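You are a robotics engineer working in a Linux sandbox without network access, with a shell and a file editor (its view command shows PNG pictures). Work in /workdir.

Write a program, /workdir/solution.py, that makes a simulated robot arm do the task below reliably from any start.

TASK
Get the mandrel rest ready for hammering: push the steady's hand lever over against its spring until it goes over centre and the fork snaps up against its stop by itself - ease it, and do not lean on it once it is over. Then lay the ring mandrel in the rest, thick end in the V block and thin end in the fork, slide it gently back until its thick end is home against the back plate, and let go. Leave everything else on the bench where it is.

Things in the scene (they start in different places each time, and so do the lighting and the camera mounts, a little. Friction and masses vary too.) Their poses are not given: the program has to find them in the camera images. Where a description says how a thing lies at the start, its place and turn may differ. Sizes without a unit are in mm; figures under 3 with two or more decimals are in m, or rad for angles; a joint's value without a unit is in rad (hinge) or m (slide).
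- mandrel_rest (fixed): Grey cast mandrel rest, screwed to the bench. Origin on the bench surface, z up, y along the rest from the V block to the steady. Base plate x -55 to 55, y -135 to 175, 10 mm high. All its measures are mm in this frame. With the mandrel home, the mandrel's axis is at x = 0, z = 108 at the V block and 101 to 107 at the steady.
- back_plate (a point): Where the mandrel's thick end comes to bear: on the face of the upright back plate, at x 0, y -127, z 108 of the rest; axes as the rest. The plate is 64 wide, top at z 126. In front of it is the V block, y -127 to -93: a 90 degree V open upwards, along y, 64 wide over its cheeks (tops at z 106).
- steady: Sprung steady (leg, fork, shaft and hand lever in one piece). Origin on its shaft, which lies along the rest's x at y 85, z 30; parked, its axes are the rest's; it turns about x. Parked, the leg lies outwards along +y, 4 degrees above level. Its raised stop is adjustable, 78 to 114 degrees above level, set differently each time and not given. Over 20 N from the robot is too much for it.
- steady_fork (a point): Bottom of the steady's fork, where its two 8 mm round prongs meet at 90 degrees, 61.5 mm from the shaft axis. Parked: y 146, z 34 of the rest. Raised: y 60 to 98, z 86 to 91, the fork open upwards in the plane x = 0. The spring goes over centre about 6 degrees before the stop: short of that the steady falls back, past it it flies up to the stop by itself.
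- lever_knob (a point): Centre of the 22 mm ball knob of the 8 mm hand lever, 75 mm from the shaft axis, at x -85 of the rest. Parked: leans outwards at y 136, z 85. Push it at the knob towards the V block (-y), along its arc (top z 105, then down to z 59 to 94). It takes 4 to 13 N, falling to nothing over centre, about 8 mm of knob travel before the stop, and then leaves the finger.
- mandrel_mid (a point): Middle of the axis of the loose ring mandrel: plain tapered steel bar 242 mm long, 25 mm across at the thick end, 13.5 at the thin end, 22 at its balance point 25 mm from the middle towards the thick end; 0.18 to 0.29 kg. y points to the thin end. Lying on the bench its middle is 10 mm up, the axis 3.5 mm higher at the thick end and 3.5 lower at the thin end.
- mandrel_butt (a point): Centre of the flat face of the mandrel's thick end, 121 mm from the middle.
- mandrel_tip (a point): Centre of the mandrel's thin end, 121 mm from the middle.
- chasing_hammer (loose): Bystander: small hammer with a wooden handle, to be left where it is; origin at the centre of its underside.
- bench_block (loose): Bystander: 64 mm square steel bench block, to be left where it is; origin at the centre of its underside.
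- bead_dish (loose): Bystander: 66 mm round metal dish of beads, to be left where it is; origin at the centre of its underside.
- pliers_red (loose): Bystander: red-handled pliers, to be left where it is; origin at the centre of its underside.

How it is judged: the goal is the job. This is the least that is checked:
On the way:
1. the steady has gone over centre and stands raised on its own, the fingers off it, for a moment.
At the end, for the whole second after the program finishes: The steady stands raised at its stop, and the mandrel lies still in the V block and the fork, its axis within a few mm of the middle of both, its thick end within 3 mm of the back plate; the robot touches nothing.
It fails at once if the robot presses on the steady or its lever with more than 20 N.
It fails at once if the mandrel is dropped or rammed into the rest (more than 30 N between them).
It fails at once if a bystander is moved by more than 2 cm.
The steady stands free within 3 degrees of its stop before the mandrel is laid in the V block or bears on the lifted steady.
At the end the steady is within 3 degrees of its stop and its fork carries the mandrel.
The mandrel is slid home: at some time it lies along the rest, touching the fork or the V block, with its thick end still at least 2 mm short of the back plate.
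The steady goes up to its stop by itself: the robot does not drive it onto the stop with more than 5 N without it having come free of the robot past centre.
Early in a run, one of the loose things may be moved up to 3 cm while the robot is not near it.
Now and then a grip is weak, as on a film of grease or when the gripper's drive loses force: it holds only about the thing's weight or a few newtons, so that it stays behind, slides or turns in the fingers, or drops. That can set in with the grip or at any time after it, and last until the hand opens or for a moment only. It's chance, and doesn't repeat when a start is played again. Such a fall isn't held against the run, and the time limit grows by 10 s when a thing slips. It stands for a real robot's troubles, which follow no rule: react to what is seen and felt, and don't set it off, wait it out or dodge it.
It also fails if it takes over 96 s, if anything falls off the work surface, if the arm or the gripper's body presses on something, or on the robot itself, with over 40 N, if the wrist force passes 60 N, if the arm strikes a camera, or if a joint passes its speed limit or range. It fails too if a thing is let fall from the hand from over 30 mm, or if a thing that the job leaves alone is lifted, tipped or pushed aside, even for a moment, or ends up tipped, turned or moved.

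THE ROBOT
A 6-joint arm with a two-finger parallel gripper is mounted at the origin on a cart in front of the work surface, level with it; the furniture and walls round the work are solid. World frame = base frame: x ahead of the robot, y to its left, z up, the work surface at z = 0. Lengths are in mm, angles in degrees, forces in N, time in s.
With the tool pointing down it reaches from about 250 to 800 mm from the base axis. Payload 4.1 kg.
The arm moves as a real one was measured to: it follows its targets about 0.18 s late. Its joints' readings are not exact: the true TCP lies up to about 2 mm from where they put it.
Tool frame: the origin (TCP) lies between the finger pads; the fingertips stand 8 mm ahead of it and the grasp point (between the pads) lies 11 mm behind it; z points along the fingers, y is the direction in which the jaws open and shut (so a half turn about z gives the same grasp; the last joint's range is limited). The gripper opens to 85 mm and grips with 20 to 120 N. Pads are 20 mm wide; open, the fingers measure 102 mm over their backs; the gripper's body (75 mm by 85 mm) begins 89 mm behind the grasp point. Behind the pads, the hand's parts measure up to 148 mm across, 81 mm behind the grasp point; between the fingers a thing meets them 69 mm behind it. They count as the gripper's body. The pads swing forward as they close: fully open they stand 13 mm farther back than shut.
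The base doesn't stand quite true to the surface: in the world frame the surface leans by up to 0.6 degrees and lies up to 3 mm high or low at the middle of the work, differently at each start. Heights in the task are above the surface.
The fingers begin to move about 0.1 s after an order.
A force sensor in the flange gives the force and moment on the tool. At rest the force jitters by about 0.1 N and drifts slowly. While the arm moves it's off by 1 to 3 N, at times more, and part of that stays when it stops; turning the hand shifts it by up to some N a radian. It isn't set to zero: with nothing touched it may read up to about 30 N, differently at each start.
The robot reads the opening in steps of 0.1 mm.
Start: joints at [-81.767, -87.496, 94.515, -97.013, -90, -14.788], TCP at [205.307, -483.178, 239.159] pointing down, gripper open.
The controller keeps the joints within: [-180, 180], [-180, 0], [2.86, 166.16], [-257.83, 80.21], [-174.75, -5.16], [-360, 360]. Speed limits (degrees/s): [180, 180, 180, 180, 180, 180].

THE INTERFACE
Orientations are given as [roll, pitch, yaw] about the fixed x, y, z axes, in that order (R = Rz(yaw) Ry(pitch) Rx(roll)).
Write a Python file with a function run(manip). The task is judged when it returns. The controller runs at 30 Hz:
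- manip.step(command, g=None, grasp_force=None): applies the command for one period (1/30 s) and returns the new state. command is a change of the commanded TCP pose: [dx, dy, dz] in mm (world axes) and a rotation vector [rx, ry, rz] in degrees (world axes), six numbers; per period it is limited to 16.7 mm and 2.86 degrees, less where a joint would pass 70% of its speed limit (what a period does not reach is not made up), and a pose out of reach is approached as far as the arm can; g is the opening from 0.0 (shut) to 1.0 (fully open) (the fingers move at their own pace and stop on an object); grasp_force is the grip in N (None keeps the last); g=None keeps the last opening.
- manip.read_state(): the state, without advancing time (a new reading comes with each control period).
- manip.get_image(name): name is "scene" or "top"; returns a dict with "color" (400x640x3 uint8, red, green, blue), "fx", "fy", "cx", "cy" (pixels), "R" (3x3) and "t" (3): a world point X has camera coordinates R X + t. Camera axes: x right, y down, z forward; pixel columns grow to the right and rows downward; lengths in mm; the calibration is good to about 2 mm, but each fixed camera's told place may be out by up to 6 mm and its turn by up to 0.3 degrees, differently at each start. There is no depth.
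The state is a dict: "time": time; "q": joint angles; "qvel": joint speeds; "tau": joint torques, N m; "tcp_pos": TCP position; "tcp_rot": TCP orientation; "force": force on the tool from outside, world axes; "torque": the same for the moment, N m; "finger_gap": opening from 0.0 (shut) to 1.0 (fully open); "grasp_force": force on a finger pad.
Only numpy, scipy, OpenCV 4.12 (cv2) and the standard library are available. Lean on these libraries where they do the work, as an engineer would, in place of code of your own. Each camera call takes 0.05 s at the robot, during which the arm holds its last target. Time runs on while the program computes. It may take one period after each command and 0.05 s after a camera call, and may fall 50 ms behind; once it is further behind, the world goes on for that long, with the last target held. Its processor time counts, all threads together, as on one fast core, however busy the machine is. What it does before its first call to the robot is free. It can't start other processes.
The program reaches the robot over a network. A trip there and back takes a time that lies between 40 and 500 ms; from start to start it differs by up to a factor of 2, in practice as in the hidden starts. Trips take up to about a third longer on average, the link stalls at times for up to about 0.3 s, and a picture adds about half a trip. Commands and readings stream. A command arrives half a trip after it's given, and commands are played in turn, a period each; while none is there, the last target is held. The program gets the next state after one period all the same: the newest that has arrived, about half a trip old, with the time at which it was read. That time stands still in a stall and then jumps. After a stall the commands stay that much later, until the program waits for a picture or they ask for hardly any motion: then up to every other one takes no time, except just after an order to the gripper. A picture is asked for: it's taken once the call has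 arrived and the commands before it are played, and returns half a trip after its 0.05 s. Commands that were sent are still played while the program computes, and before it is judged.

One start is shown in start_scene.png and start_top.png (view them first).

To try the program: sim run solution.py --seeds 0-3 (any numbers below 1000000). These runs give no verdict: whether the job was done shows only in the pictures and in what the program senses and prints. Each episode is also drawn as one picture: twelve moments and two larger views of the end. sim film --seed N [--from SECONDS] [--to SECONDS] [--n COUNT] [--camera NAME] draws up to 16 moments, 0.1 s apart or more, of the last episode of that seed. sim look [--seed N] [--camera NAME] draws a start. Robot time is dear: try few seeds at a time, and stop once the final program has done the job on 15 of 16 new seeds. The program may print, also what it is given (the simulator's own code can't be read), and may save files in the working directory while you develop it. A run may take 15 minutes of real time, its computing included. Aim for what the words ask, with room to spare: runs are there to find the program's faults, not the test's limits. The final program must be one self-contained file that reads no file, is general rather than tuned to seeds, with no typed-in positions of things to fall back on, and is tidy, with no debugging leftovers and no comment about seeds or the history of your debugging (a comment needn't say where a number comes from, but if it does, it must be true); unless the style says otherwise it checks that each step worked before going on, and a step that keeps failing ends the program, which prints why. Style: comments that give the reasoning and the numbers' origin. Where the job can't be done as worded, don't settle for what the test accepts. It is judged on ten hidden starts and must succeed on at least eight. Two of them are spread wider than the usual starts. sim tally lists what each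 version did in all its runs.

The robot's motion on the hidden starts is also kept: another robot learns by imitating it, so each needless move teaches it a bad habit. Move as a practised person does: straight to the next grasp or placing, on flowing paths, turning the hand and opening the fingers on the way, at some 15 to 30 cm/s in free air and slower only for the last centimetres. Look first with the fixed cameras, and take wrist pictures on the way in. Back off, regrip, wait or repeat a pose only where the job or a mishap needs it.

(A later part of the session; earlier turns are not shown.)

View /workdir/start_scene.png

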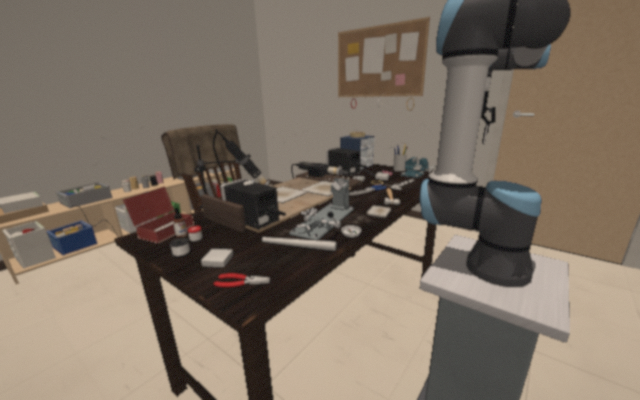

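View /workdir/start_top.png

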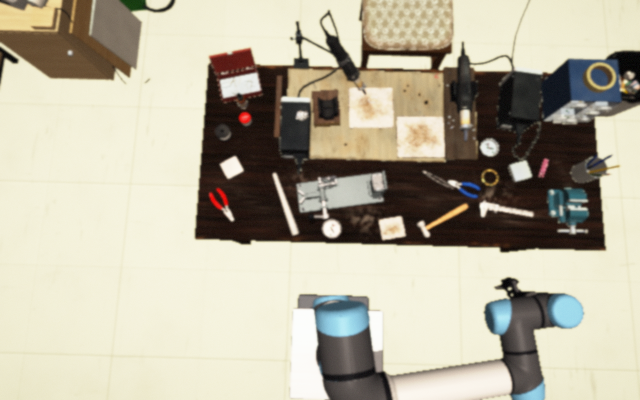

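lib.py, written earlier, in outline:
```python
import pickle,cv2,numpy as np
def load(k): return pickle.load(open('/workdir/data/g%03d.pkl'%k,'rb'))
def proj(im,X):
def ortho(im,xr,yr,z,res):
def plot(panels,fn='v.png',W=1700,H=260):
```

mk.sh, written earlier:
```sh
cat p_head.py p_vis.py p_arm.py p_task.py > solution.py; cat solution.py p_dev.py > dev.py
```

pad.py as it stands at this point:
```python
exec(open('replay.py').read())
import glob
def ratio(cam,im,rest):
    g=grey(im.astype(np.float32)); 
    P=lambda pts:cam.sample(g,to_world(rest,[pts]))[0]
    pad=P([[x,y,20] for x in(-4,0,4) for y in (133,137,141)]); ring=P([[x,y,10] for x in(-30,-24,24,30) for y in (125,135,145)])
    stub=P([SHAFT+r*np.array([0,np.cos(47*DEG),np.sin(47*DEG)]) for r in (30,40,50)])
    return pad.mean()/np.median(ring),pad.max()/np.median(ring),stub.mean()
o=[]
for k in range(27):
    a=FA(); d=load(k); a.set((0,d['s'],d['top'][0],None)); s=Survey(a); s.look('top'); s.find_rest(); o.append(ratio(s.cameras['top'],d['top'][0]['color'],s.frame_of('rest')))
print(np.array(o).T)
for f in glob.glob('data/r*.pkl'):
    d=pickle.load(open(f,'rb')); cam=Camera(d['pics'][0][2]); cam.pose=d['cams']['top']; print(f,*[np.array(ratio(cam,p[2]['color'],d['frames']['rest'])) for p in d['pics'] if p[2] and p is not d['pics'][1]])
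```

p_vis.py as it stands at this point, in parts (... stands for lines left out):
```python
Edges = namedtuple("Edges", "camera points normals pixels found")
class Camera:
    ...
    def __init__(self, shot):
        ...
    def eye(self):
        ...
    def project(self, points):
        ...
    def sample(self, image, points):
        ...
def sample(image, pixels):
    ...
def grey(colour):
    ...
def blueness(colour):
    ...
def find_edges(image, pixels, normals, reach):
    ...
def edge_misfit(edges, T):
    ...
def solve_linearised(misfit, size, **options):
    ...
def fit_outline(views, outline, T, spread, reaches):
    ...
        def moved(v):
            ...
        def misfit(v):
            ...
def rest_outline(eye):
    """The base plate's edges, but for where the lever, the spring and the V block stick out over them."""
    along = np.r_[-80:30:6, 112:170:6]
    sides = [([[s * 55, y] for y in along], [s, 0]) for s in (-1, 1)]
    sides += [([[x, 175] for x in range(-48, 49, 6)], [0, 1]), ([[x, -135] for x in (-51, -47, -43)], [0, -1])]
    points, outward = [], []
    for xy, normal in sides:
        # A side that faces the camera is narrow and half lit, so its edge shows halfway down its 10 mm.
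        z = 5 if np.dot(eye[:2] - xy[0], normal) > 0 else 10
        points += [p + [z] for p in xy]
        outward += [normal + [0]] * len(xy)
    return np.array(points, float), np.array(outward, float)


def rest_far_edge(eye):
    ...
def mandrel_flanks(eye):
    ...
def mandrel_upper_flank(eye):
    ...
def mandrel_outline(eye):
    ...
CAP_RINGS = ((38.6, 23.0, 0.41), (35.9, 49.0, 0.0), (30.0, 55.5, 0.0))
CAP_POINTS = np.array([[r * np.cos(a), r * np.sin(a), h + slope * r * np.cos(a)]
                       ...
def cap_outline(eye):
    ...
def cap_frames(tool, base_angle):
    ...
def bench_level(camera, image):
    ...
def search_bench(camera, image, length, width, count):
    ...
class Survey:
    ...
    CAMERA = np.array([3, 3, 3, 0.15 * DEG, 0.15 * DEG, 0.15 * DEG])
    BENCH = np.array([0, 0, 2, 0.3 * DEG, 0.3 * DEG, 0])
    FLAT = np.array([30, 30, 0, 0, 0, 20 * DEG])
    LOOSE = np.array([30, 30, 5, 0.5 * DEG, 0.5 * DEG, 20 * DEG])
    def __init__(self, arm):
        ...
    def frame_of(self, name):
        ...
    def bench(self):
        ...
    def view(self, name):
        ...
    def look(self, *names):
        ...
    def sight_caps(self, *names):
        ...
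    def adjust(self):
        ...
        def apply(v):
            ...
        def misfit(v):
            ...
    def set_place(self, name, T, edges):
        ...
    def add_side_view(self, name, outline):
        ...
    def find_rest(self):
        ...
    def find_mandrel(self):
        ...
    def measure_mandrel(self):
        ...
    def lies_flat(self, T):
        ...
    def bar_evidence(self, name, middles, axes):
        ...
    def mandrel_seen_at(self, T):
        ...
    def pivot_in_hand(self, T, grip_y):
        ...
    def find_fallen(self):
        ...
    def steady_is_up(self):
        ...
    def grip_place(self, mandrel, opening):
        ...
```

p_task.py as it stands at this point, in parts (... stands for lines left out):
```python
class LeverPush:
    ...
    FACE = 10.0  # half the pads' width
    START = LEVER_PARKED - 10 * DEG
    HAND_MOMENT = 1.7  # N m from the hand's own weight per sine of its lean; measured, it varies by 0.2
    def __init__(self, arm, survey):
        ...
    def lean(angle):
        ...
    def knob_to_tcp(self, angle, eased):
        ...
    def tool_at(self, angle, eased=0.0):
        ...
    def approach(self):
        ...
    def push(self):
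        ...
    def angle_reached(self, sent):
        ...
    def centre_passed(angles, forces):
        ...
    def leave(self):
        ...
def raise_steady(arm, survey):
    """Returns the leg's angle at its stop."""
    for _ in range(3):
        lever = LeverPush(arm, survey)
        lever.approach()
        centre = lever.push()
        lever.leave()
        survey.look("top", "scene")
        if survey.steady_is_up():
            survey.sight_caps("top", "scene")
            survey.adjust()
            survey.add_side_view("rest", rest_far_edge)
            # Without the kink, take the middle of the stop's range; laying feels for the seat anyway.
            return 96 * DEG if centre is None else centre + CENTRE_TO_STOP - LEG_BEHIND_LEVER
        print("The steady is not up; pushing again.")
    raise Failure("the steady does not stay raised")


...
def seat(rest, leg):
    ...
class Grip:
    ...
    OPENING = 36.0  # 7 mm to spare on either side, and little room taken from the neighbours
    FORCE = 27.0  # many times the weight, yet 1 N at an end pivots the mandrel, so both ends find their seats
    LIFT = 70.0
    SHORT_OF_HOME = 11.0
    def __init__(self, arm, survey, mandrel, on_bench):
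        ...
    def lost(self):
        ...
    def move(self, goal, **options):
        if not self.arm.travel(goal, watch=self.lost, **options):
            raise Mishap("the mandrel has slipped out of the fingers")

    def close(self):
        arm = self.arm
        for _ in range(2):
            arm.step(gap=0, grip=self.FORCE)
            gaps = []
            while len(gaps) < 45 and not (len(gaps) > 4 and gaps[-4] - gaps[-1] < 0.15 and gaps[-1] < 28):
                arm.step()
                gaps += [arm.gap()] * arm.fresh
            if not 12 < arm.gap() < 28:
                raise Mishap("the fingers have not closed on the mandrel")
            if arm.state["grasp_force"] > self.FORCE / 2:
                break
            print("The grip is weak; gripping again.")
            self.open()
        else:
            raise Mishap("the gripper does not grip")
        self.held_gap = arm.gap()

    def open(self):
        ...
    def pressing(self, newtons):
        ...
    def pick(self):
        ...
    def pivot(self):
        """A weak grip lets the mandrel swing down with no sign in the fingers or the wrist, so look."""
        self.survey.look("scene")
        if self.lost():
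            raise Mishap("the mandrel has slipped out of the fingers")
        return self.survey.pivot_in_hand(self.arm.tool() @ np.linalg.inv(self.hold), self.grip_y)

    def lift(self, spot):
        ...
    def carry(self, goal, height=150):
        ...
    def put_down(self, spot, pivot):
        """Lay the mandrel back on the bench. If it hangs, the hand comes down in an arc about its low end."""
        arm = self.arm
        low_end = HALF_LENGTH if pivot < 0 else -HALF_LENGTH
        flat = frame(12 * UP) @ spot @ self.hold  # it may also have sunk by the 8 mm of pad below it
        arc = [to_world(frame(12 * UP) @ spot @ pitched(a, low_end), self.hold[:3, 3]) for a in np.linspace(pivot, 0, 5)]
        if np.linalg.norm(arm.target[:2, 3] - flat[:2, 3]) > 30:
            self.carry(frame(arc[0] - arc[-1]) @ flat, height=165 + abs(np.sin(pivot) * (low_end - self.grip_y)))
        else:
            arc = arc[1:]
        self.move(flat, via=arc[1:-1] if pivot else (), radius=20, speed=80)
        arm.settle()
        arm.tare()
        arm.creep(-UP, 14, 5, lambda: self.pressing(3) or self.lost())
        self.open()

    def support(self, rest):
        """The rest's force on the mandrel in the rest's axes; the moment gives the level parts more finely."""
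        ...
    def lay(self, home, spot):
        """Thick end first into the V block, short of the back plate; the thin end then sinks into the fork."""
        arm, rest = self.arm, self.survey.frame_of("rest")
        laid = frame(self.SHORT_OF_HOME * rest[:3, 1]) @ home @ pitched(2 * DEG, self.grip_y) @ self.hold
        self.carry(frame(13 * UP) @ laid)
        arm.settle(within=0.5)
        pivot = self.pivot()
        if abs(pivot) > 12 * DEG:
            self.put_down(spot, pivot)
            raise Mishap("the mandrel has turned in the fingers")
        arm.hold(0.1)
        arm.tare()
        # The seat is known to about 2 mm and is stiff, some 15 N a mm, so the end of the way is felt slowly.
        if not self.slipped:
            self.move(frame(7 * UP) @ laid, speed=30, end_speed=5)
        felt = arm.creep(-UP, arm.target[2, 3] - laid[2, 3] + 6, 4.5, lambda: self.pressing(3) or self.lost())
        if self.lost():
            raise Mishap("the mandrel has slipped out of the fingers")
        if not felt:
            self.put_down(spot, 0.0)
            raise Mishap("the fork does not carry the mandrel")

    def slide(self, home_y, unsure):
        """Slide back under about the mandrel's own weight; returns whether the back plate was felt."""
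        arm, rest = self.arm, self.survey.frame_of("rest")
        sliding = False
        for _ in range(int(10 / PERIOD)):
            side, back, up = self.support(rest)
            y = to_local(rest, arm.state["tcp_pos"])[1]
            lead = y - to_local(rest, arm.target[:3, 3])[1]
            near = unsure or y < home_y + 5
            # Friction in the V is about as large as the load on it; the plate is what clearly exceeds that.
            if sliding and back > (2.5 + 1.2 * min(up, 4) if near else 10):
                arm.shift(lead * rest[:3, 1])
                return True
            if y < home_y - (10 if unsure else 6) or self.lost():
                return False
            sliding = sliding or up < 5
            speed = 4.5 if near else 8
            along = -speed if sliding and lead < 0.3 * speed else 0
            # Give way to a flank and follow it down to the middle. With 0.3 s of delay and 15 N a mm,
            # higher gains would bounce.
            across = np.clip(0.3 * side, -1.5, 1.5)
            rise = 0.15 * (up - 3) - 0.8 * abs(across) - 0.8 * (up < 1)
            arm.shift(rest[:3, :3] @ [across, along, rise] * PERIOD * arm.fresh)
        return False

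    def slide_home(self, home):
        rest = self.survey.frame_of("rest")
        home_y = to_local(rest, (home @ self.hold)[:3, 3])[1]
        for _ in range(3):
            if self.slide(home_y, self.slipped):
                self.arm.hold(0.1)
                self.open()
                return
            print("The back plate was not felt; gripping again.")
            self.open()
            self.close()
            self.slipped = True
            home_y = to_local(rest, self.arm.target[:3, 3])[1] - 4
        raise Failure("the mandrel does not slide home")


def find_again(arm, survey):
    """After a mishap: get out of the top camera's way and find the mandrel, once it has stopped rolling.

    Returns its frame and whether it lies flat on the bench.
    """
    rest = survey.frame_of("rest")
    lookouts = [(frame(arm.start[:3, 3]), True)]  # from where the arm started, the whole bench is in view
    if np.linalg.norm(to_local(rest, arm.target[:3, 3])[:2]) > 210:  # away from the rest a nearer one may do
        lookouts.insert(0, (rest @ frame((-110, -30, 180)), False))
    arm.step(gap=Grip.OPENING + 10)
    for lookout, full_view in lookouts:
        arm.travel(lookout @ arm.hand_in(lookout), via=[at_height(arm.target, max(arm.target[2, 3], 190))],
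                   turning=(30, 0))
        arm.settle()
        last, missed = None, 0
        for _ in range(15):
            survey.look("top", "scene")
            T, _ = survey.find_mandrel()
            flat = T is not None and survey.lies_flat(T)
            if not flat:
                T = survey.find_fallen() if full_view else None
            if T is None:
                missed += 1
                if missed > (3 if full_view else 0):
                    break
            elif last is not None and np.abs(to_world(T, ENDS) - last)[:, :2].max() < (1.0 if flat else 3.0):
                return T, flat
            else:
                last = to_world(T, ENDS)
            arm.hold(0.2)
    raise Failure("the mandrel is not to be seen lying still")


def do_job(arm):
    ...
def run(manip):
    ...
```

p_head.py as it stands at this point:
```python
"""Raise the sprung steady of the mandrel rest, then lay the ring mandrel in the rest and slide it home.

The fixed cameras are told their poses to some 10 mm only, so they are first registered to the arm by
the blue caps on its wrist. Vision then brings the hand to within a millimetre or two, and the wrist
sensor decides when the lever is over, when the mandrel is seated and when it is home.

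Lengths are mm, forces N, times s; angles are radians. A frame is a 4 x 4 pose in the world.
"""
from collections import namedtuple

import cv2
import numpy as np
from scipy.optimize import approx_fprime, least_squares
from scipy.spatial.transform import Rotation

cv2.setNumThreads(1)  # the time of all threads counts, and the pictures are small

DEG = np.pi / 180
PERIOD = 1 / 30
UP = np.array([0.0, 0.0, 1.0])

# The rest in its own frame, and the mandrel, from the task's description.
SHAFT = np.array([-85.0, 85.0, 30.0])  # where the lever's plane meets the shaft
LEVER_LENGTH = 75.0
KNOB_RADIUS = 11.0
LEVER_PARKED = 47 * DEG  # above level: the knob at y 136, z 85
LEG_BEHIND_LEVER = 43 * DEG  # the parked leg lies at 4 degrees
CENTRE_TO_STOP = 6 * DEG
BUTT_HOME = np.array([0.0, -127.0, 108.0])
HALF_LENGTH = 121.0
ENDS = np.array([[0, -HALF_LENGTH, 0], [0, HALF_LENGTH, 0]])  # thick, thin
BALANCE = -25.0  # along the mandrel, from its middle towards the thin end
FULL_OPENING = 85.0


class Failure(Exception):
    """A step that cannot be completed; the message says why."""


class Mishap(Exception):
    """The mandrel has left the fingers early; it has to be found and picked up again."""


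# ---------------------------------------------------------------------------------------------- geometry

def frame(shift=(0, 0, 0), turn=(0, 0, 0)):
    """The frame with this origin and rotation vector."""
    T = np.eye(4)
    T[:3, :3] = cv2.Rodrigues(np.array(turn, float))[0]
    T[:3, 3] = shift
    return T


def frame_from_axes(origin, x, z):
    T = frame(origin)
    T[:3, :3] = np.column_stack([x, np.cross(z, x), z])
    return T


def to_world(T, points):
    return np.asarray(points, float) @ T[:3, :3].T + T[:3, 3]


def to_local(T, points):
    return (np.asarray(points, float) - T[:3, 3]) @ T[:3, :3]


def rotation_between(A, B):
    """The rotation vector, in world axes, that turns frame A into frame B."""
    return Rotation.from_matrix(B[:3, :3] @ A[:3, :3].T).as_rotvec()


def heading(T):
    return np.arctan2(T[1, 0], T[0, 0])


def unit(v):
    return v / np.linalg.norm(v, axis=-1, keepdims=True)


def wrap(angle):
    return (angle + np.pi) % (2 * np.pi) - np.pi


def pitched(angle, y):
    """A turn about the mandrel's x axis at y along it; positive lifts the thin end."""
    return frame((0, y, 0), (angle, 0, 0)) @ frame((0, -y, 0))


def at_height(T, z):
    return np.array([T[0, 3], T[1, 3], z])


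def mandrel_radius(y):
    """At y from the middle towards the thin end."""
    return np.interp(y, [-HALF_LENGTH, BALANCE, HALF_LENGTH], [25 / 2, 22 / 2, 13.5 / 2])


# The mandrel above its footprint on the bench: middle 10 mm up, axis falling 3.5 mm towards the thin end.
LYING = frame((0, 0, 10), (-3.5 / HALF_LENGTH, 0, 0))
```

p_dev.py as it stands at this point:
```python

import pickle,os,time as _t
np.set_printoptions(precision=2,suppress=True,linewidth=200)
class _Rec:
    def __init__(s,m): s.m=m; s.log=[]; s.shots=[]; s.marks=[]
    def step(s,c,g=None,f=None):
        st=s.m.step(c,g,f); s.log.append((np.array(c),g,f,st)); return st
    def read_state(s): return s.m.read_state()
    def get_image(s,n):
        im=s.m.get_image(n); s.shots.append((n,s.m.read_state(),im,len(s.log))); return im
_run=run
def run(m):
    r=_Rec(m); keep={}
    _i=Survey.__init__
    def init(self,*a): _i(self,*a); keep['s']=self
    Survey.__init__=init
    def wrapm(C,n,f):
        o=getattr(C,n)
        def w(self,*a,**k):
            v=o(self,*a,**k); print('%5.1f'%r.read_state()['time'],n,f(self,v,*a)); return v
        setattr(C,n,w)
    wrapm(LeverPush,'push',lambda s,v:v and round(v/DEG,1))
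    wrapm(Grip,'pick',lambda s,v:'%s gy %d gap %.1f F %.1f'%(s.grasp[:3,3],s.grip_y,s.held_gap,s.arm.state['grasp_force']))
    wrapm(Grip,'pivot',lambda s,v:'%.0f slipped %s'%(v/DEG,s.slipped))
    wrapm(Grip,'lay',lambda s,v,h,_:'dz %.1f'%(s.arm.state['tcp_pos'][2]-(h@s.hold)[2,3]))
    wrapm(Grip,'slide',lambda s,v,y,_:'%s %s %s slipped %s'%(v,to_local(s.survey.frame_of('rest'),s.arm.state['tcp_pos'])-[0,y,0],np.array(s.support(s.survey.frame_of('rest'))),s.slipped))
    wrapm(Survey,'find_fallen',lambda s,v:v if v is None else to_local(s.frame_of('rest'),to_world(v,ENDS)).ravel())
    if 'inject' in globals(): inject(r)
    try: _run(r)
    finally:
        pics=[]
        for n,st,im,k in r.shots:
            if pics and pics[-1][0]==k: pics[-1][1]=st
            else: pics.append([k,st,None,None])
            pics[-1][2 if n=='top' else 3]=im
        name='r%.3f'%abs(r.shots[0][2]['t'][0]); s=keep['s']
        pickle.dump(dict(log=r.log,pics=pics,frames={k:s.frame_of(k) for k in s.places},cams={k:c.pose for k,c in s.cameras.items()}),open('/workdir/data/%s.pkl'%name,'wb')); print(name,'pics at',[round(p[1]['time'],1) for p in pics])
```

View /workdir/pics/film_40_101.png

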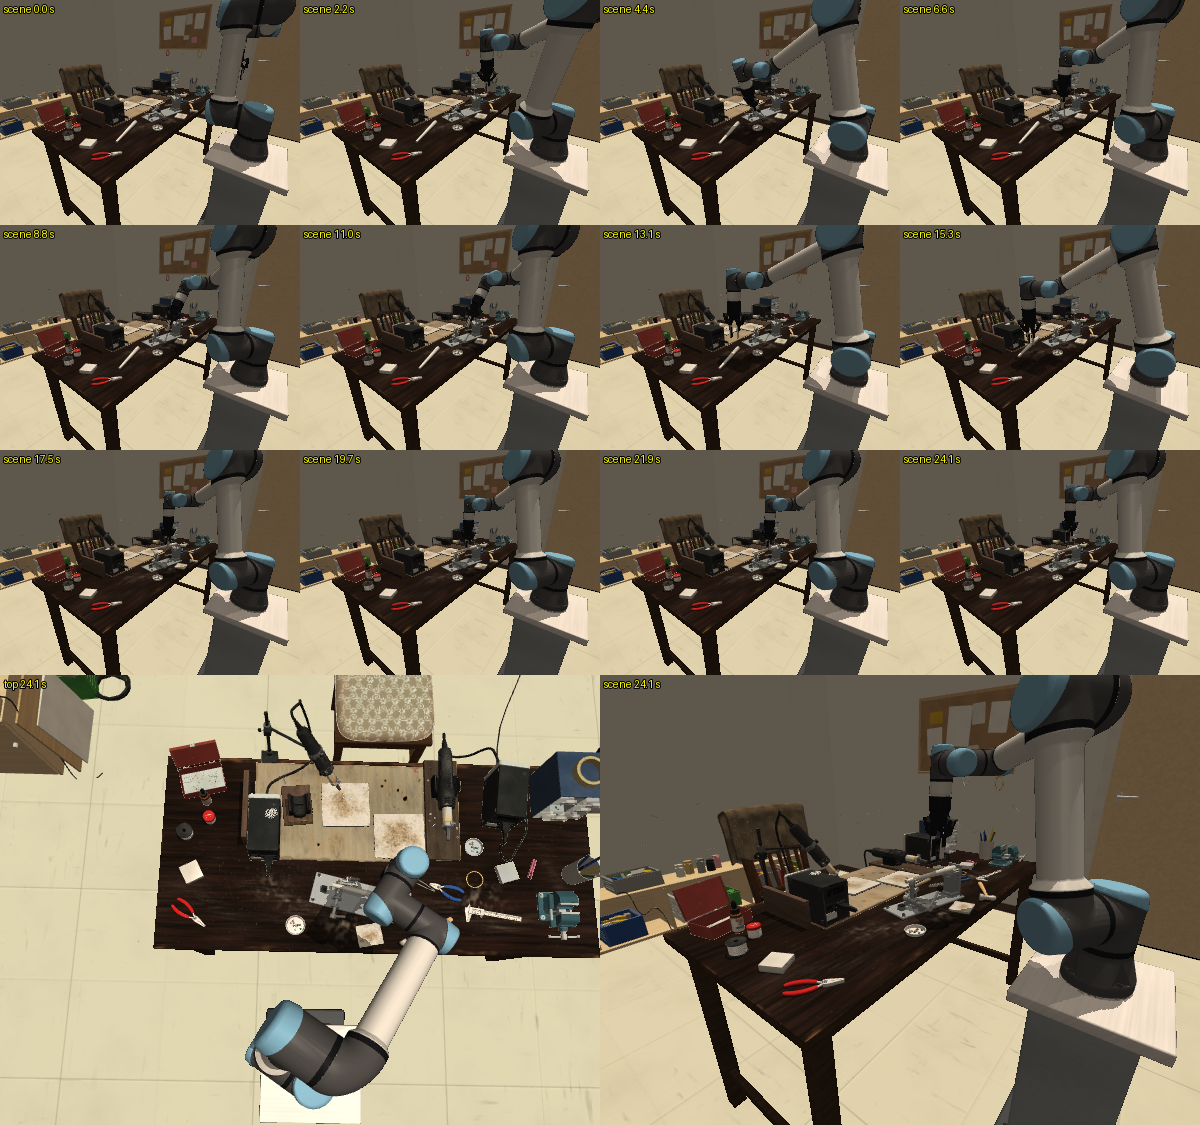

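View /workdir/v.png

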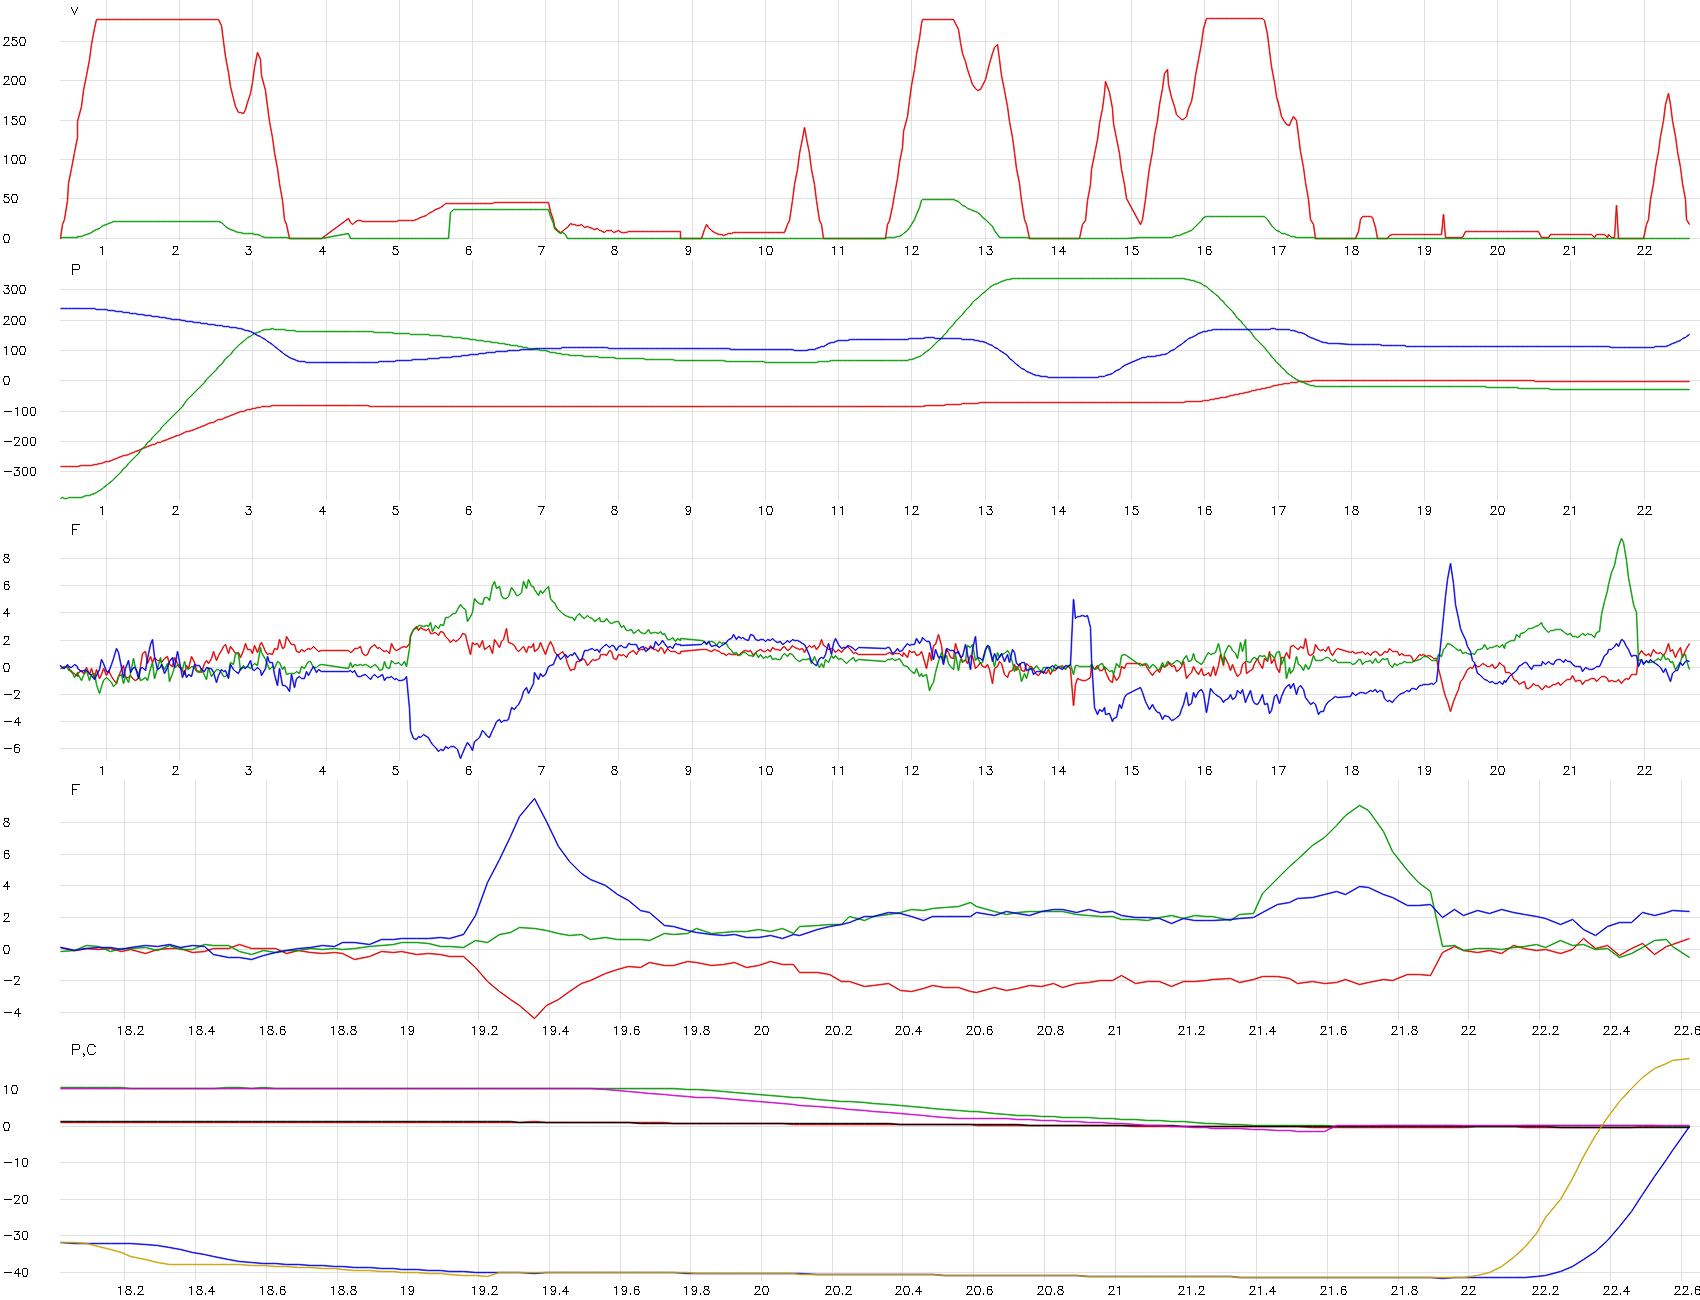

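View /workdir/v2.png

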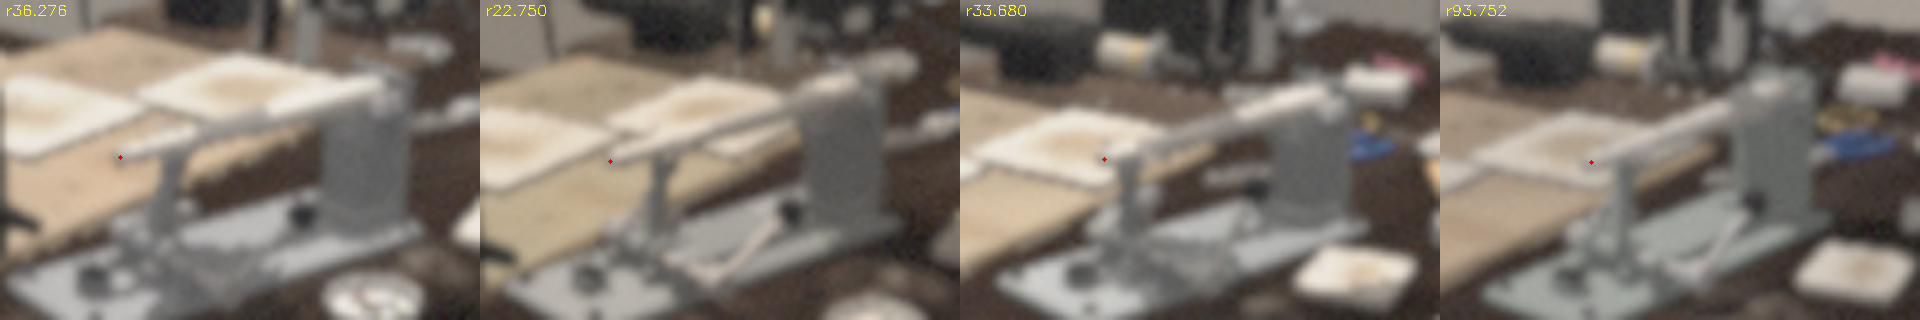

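```bash
cd /workdir; cat > cb.py <<'E'
exec(open('replay.py').read())
import glob
Ss=[]
for f in sorted(glob.glob('data/r*.pkl')):
    d=pickle.load(open(f,'rb')); P=d['pics']; a=FA(); s=Survey(a); a.set(P[0]); s.look('top'); kind=[]
    def caps(*n):
        k=len(s.caps); s.sight_caps(*n); c=cap_frames(a.tool(),a.state['q'][0]*DEG)
        kind.extend(int(np.allclose(x[1],c[1])) for x in s.caps[k:])
    caps('top'); s.find_rest()
    for i in (1,2): a.set(P[i]); s.look('top','scene'); caps('top','scene'); s.adjust()
    s.add_side_view('rest',rest_far_edge); s.measure_mandrel(); Ss.append((f,s,list(s.caps),kind,s.frame_of('rest'),s.frame_of('mandrel')))
def res(th):
    out=[]
    for f,s,c0,kind,_,_ in Ss:
        s.caps=[(e,T@frame(th[3*k:3*k+3]),sg) for (e,T,sg),k in zip(c0,kind)]; s.adjust()
        out+=[edge_misfit(e,T)/(sg*np.sqrt(len(e.points)/2)) for e,T,sg in s.caps]+list(s.errors.values())
    return np.concatenate(out+[th/2])
r0=res(np.zeros(6)); J=np.array([(res(d)-r0) for d in np.eye(6)]).T; th=-np.linalg.lstsq(J,r0,rcond=None)[0]
print(th,np.sqrt(np.diag(np.linalg.inv(J.T@J))),(r0**2).sum(),(res(th)**2).sum())
for f,s,_,_,R,M in Ss: print(f,to_local(R,s.frame_of('rest')[:3,3]),s.frame_of('mandrel')[:3,3]-M[:3,3])
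E
python3 cb.py
```

```text
[ 0.11 -0.82  0.63  0.75  0.79 -0.21] [0.38 0.37 0.28 0.29 0.36 0.3 ] 479.43826282100304 367.6620217947579
data/r22.750.pkl [ 0.28  0.18 -0.07] [ 0.08  0.3  -0.03]
data/r33.680.pkl [ 0.36  0.09 -0.04] [0.24 0.25 0.04]
data/r36.276.pkl [0.22 0.14 0.11] [0.15 0.21 0.25]
data/r38.358.pkl [ 0.26  0.22 -0.02] [0.21 0.33 0.08]
data/r44.359.pkl [ 0.32  0.09 -0.06] [ 0.22  0.24 -0.03]
data/r61.422.pkl [0.26 0.03 0.24] [0.12 0.15 0.35]
data/r63.377.pkl [ 0.45  0.1  -0.01] [ 0.19  0.14 -0.04]
data/r68.070.pkl [ 0.31  0.1  -0.03] [0.11 0.33 0.09]
data/r72.068.pkl [ 0.33  0.14 -0.09] [ 0.07  0.43 -0.1 ]
data/r74.369.pkl [0.27 0.14 0.08] [0.18 0.21 0.15]
data/r93.752.pkl [ 0.36  0.07 -0.04] [0.06 0.23 0.17]
```

```bash
cd /workdir; python3 - <<'E'
s=open('p_vis.py').read()
s=s.replace('''        # A side that faces the camera is narrow and half lit, so its edge shows halfway down its 10 mm.
        z = 5 if''','''        # A side that faces the camera is narrow and dimly lit, so its edge shows a little below the top.
        z = 8 if''')
open('p_vis.py','w').write(s)
s=open('p_task.py').read()
s=s.replace("self.carry(frame(13 * UP) @ laid)","self.carry(frame(15 * UP) @ laid)").replace("self.move(frame(7 * UP) @ laid","self.move(frame(9 * UP) @ laid")
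s=s.replace("        # The seat is known to about 2 mm and is stiff, some 15 N a mm, so the end of the way is felt slowly.\n","        # A sideways error lands it early on a flank, in trials by up to 5 mm, and a slip by up to 8 mm more.\n        # The seat is stiff, some 15 N a mm, so that much of the way is felt slowly.\n")
open('p_task.py','w').write(s)
E
sh mk.sh
cat > i_pivot.py <<'E'
def inject(r):
    o=Grip.pick; n=[0]
    def pick(self):
        n[0]+=1
        if n[0]>1: return o(self)
        h=self.hold; self.FORCE=20; self.grasp=self.grasp@np.linalg.inv(h)@frame((0,-48,0))@h; o(self)
    Grip.pick=pick
    o2=Grip.slide; k=[0]
    def slide(self,y,u):
        k[0]+=1
        if k[0]==1: self.arm.step(gap=25.5)
        return o2(self,y,u)
    Grip.slide=slide
E
cat > i_drop.py <<'E'
def inject(r):
    o=Grip.lost; n=[0]
    def lost(self):
        z=self.arm.state['tcp_pos'][2]; P=to_local(self.survey.frame_of('rest'),self.arm.state['tcp_pos'])
        if (n[0]==0 and z>16) or (n[0]==1 and P[1]<YY and z>100):
            n[0]+=1; self.arm.step(gap=32); self.arm.hold(.3); self.arm.step(gap=0); self.arm.hold(.4)
        return o(self)
    Grip.lost=lost
YY=130
E
cat dev.py i_pivot.py > t1.py; cat dev.py i_drop.py > t2.py; sim run t1.py --seeds 103; sim run t2.py --seeds 104
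```

```text
seed 103: ran (47.22 s, 0.4 s of it while the program computed)
  peaks (forces smoothed over 0.04 s; joint_speed as a share of its limit): {'wrist_N': 17.3, 'joint_speed': 0.31}
  printed:
      9.7 push 123.5
     13.9 pick [562.5  111.25  12.6 ] gy -25 gap 22.2 F 21.6
     14.8 pivot -16 slipped False
    At 20.7 s the mandrel has turned in the fingers.
     27.6 pick [482.49 163.33  10.72] gy -25 gap 19.1 F 27.4
     28.4 pivot 0 slipped False
     31.4 pivot 0 slipped False
     33.8 lay dz 1.9
     37.6 slide False [ -0.28  -6.05 109.51] [0.02 0.17 1.97] slipped True
    The back plate was not felt; gripping again.
     44.7 slide True [ -1.57  -9.55 109.58] [-1.51  8.58  6.13] slipped True
    Done: the steady is up and the mandrel is home.
    r54.070 pics at [0.3, 4.5, 11.1, 14.8, 23.9, 24.5, 28.4, 31.4, 45.9]
seed 103 drawn, picture: /workdir/pics/film_41_103.png
1 run
seed 104: ran (35.23 s, 2.54 s of it while the program computed)
  peaks (forces smoothed over 0.04 s; joint_speed as a share of its limit): {'wrist_N': 6.33, 'joint_speed': 0.42}
  printed:
      9.6 push 141.6
     14.1 pick [554.21 253.47  11.81] gy -25 gap 19.0 F 28.0
    At 15.3 s the mandrel has slipped out of the fingers.
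     22.9 pick [556.41 253.5   11.79] gy -25 gap 19.0 F 28.0
     23.6 pivot 0 slipped False
    At 26.7 s the mandrel has slipped out of the fingers.
     30.5 find_fallen None
     31.6 find_fallen None
     32.7 find_fallen None
     33.8 find_fallen None
    Stopped: the mandrel is not to be seen lying still.
    r72.653 pics at [0.3, 4.2, 10.9, 18.8, 19.4, 23.6, 30.1, 31.0, 32.1, 33.2]
seed 104 drawn, picture: /workdir/pics/film_42_104.png
1 run
```

```bash
cd /workdir; python3 - <<'E'
from lib import *
P=pickle.load(open('data/r72.653.pkl','rb'))['pics']
rows=[np.hstack([cv2.resize(x,None,fx=5,fy=5,interpolation=cv2.INTER_CUBIC) for x in (p[2]['color'][140:250,240:420],p[3]['color'][165:275,230:390])]) for p in (P[0],P[-1])]
cv2.imwrite('v2.png',np.vstack(rows)[...,::-1])
E
```

View /workdir/v2.png

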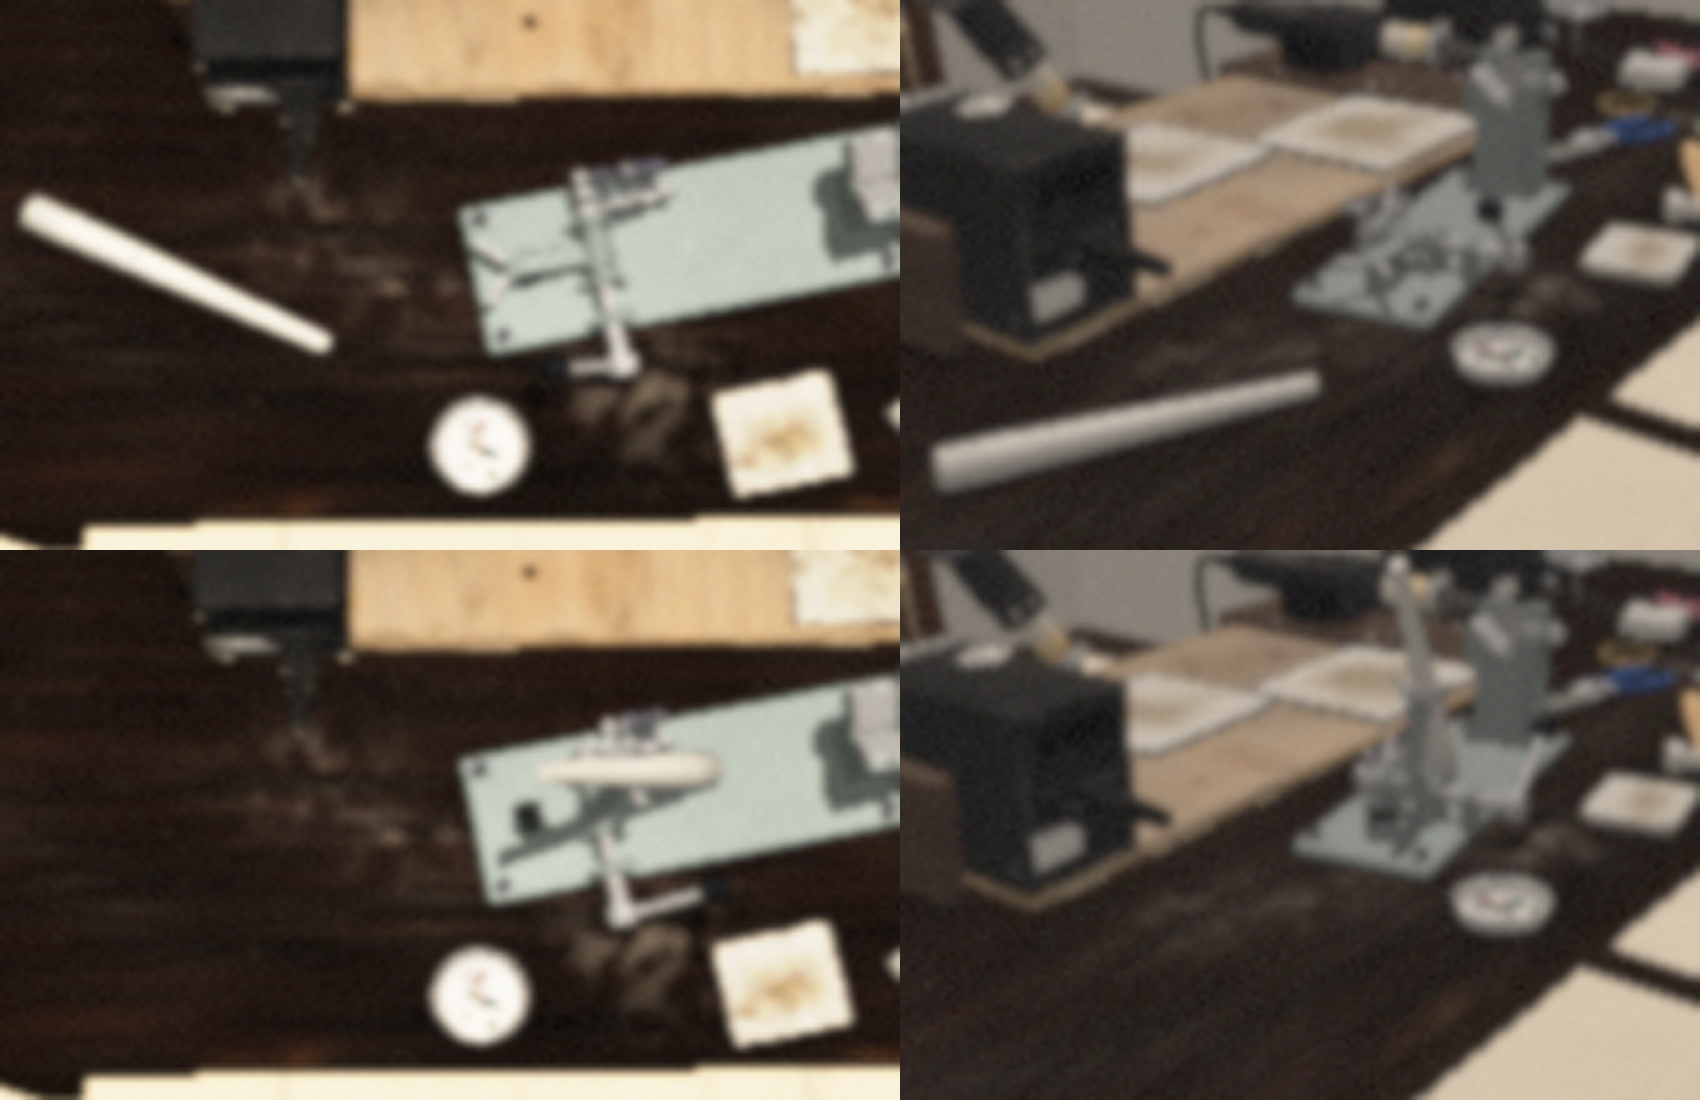

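```bash
cd /workdir; python3 - <<'E'
s=open('p_task.py').read()
a=s.index('        self.carry(frame(15 * UP) @ laid)'); b=s.index('    def slide(self')
s=s[:a]+'''        self.carry(frame(15 * UP) @ laid)
        try:
            felt = self.lower(laid, spot)
        except Dropped:
            # From so low it has most likely fallen into its seat, where it can simply be taken again.
            self.open()
            arm.hold(0.3)
            self.survey.look("scene")
            if not self.survey.mandrel_seen_at(frame(self.SHORT_OF_HOME * rest[:3, 1]) @ home):
                raise
            print("The mandrel has slipped into the rest; gripping again.")
            arm.travel(laid, speed=60)
            self.regrip()
            return
        if not felt:
            self.put_down(spot, 0.0)
            raise Mishap("the fork does not carry the mandrel")

    def lower(self, laid, spot):
        """Returns whether both ends were felt to bear."""
        arm = self.arm
        arm.settle(within=0.5)
        pivot = self.pivot()
        if abs(pivot) > 12 * DEG:
            self.put_down(spot, pivot)
            raise Mishap("the mandrel has turned in the fingers")
        arm.hold(0.1)
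        arm.tare()
        # A sideways error lands it early on a flank, in trials by up to 5 mm, and a slip by up to 8 mm more.
        # The seat is stiff, some 15 N a mm, so that much of the way is felt slowly.
        if not self.slipped:
            self.move(frame(9 * UP) @ laid, speed=30, end_speed=5)
        felt = arm.creep(-UP, arm.target[2, 3] - laid[2, 3] + 6, 4.5, lambda: self.pressing(3) or self.lost())
        if self.lost():
            raise Dropped
        return felt

    def regrip(self):
        """Take the mandrel again where it lies in the rest; its place between the pads is then less sure."""
        self.open()
        self.arm.settle()
        self.arm.hold(0.2)
        self.arm.tare()
        self.arm.zero[2] -= MANDREL_WEIGHT  # as if it hung in the hand, like the tare before laying
        self.close()
        self.slipped = True

'''+s[b:]
s=s.replace('''            self.open()
            self.close()
            self.slipped = True
            home_y = to_local(rest, self.arm.target[:3, 3])[1] - 4
''','''            self.regrip()
            home_y = to_local(rest, self.arm.target[:3, 3])[1] - 8  # it may have stayed behind all the way
''')
s=s.replace('raise Mishap("the mandrel has slipped out of the fingers")','raise Dropped')
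s=s.replace('''            if y < home_y - (10 if unsure else 6) or''','''            if y < home_y - (10 if self.slipped else 6) or''').replace("near = unsure or y","near = self.slipped or y").replace("def slide(self, home_y, unsure)","def slide(self, home_y)").replace("self.slide(home_y, self.slipped)","self.slide(home_y)")
s=s.replace("for _ in range(3):\n            if self.slide","for _ in range(2):\n            if self.slide")
s=s.replace('''        raise Failure("the mandrel does not slide home")''','''        if not self.slide(home_y):
            self.open()
            raise Failure("the mandrel does not slide home")''')
# tidy slide_home
a=s.index('    def slide_home'); b=s.index('def find_again')
s=s[:a]+'''    def slide_home(self, home):
        rest = self.survey.frame_of("rest")
        home_y = to_local(rest, (home @ self.hold)[:3, 3])[1]
        felt = self.slide(home_y)
        for _ in range(2):
            if not felt:
                print("The back plate was not felt; gripping again.")
                self.regrip()
                felt = self.slide(to_local(rest, self.arm.target[:3, 3])[1] - 8)  # it may have stayed behind
        self.arm.hold(0.1)
        self.open()
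        if not felt:
            raise Failure("the mandrel does not slide home")


'''+s[b:]
open('p_task.py','w').write(s)
s=open('p_head.py').read()
s=s.replace('''    """The mandrel has left the fingers early; it has to be found and picked up again."""
''','''    """The hand is empty too early; the mandrel has to be found and picked up again."""


class Dropped(Mishap):
    def __init__(self):
        super().__init__("the mandrel has slipped out of the fingers")
''').replace("FULL_OPENING","MANDREL_WEIGHT = 2.3  # the middle of 0.18 to 0.29 kg\nFULL_OPENING")
open('p_head.py','w').write(s)
s=open('p_dev.py').read().replace("lambda s,v,y,_:'%s %s %s","lambda s,v,y:'%s %s %s"); open('p_dev.py','w').write(s)
E
sh mk.sh
cat > i_drop.py <<'E'
def inject(r):
    o=Grip.lost; n=[0]
    def lost(self):
        P=to_local(self.survey.frame_of('rest'),self.arm.state['tcp_pos'])
        if (n[0]==0 and P[1]<YY and P[2]>100) or (n[0]==1 and P[1]<0 and 100<P[2]<119 and self.arm.state['time']>n[1]+22):
            n[0]+=1; n.append(self.arm.state['time']); self.arm.step(gap=32); self.arm.hold(.2); self.arm.step(gap=0); self.arm.hold(.4)
        return o(self)
    Grip.lost=lost
E
(cat dev.py i_drop.py; echo YY=215) > t1.py; (cat dev.py i_drop.py; echo YY=-5)  > t2.py; sim run t1.py --seeds 105; sim run t2.py --seeds 106
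```

```text
seed 105: ran (27.47 s, 1.82 s of it while the program computed)
  peaks (forces smoothed over 0.04 s; joint_speed as a share of its limit): {'wrist_N': 6.51, 'joint_speed': 0.57}
  printed:
     10.6 push 141.9
     15.5 pick [506.84 440.08  12.48] gy -25 gap 19.0 F 28.0
     16.3 pivot 0 slipped False
    At 18.9 s the mandrel has slipped out of the fingers.
     23.5 find_fallen None
     24.3 find_fallen None
     25.2 find_fallen None
     26.1 find_fallen None
    Stopped: the mandrel is not to be seen lying still.
    r96.709 pics at [0.3, 5.0, 12.0, 16.3, 23.0, 24.0, 24.9, 25.8]
seed 105 drawn, picture: /workdir/pics/film_43_105.png
1 run
seed 106: ran (23.75 s, 1.62 s of it while the program computed)
  peaks (forces smoothed over 0.04 s; joint_speed as a share of its limit): {'wrist_N': 7.02, 'joint_speed': 0.34}
  printed:
      9.1 push 119.0
     12.9 pick [548.6  156.19  13.11] gy -25 gap 19.0 F 27.6
     13.7 pivot 0 slipped False
    At 16.3 s the mandrel has slipped out of the fingers.
     19.9 find_fallen None
     20.8 find_fallen None
     21.6 find_fallen None
     22.4 find_fallen None
    Stopped: the mandrel is not to be seen lying still.
    r33.474 pics at [0.2, 4.5, 10.3, 13.7, 19.7, 20.4, 21.2, 22.0]
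seed 106 drawn, picture: /workdir/pics/film_44_106.png
1 run
```

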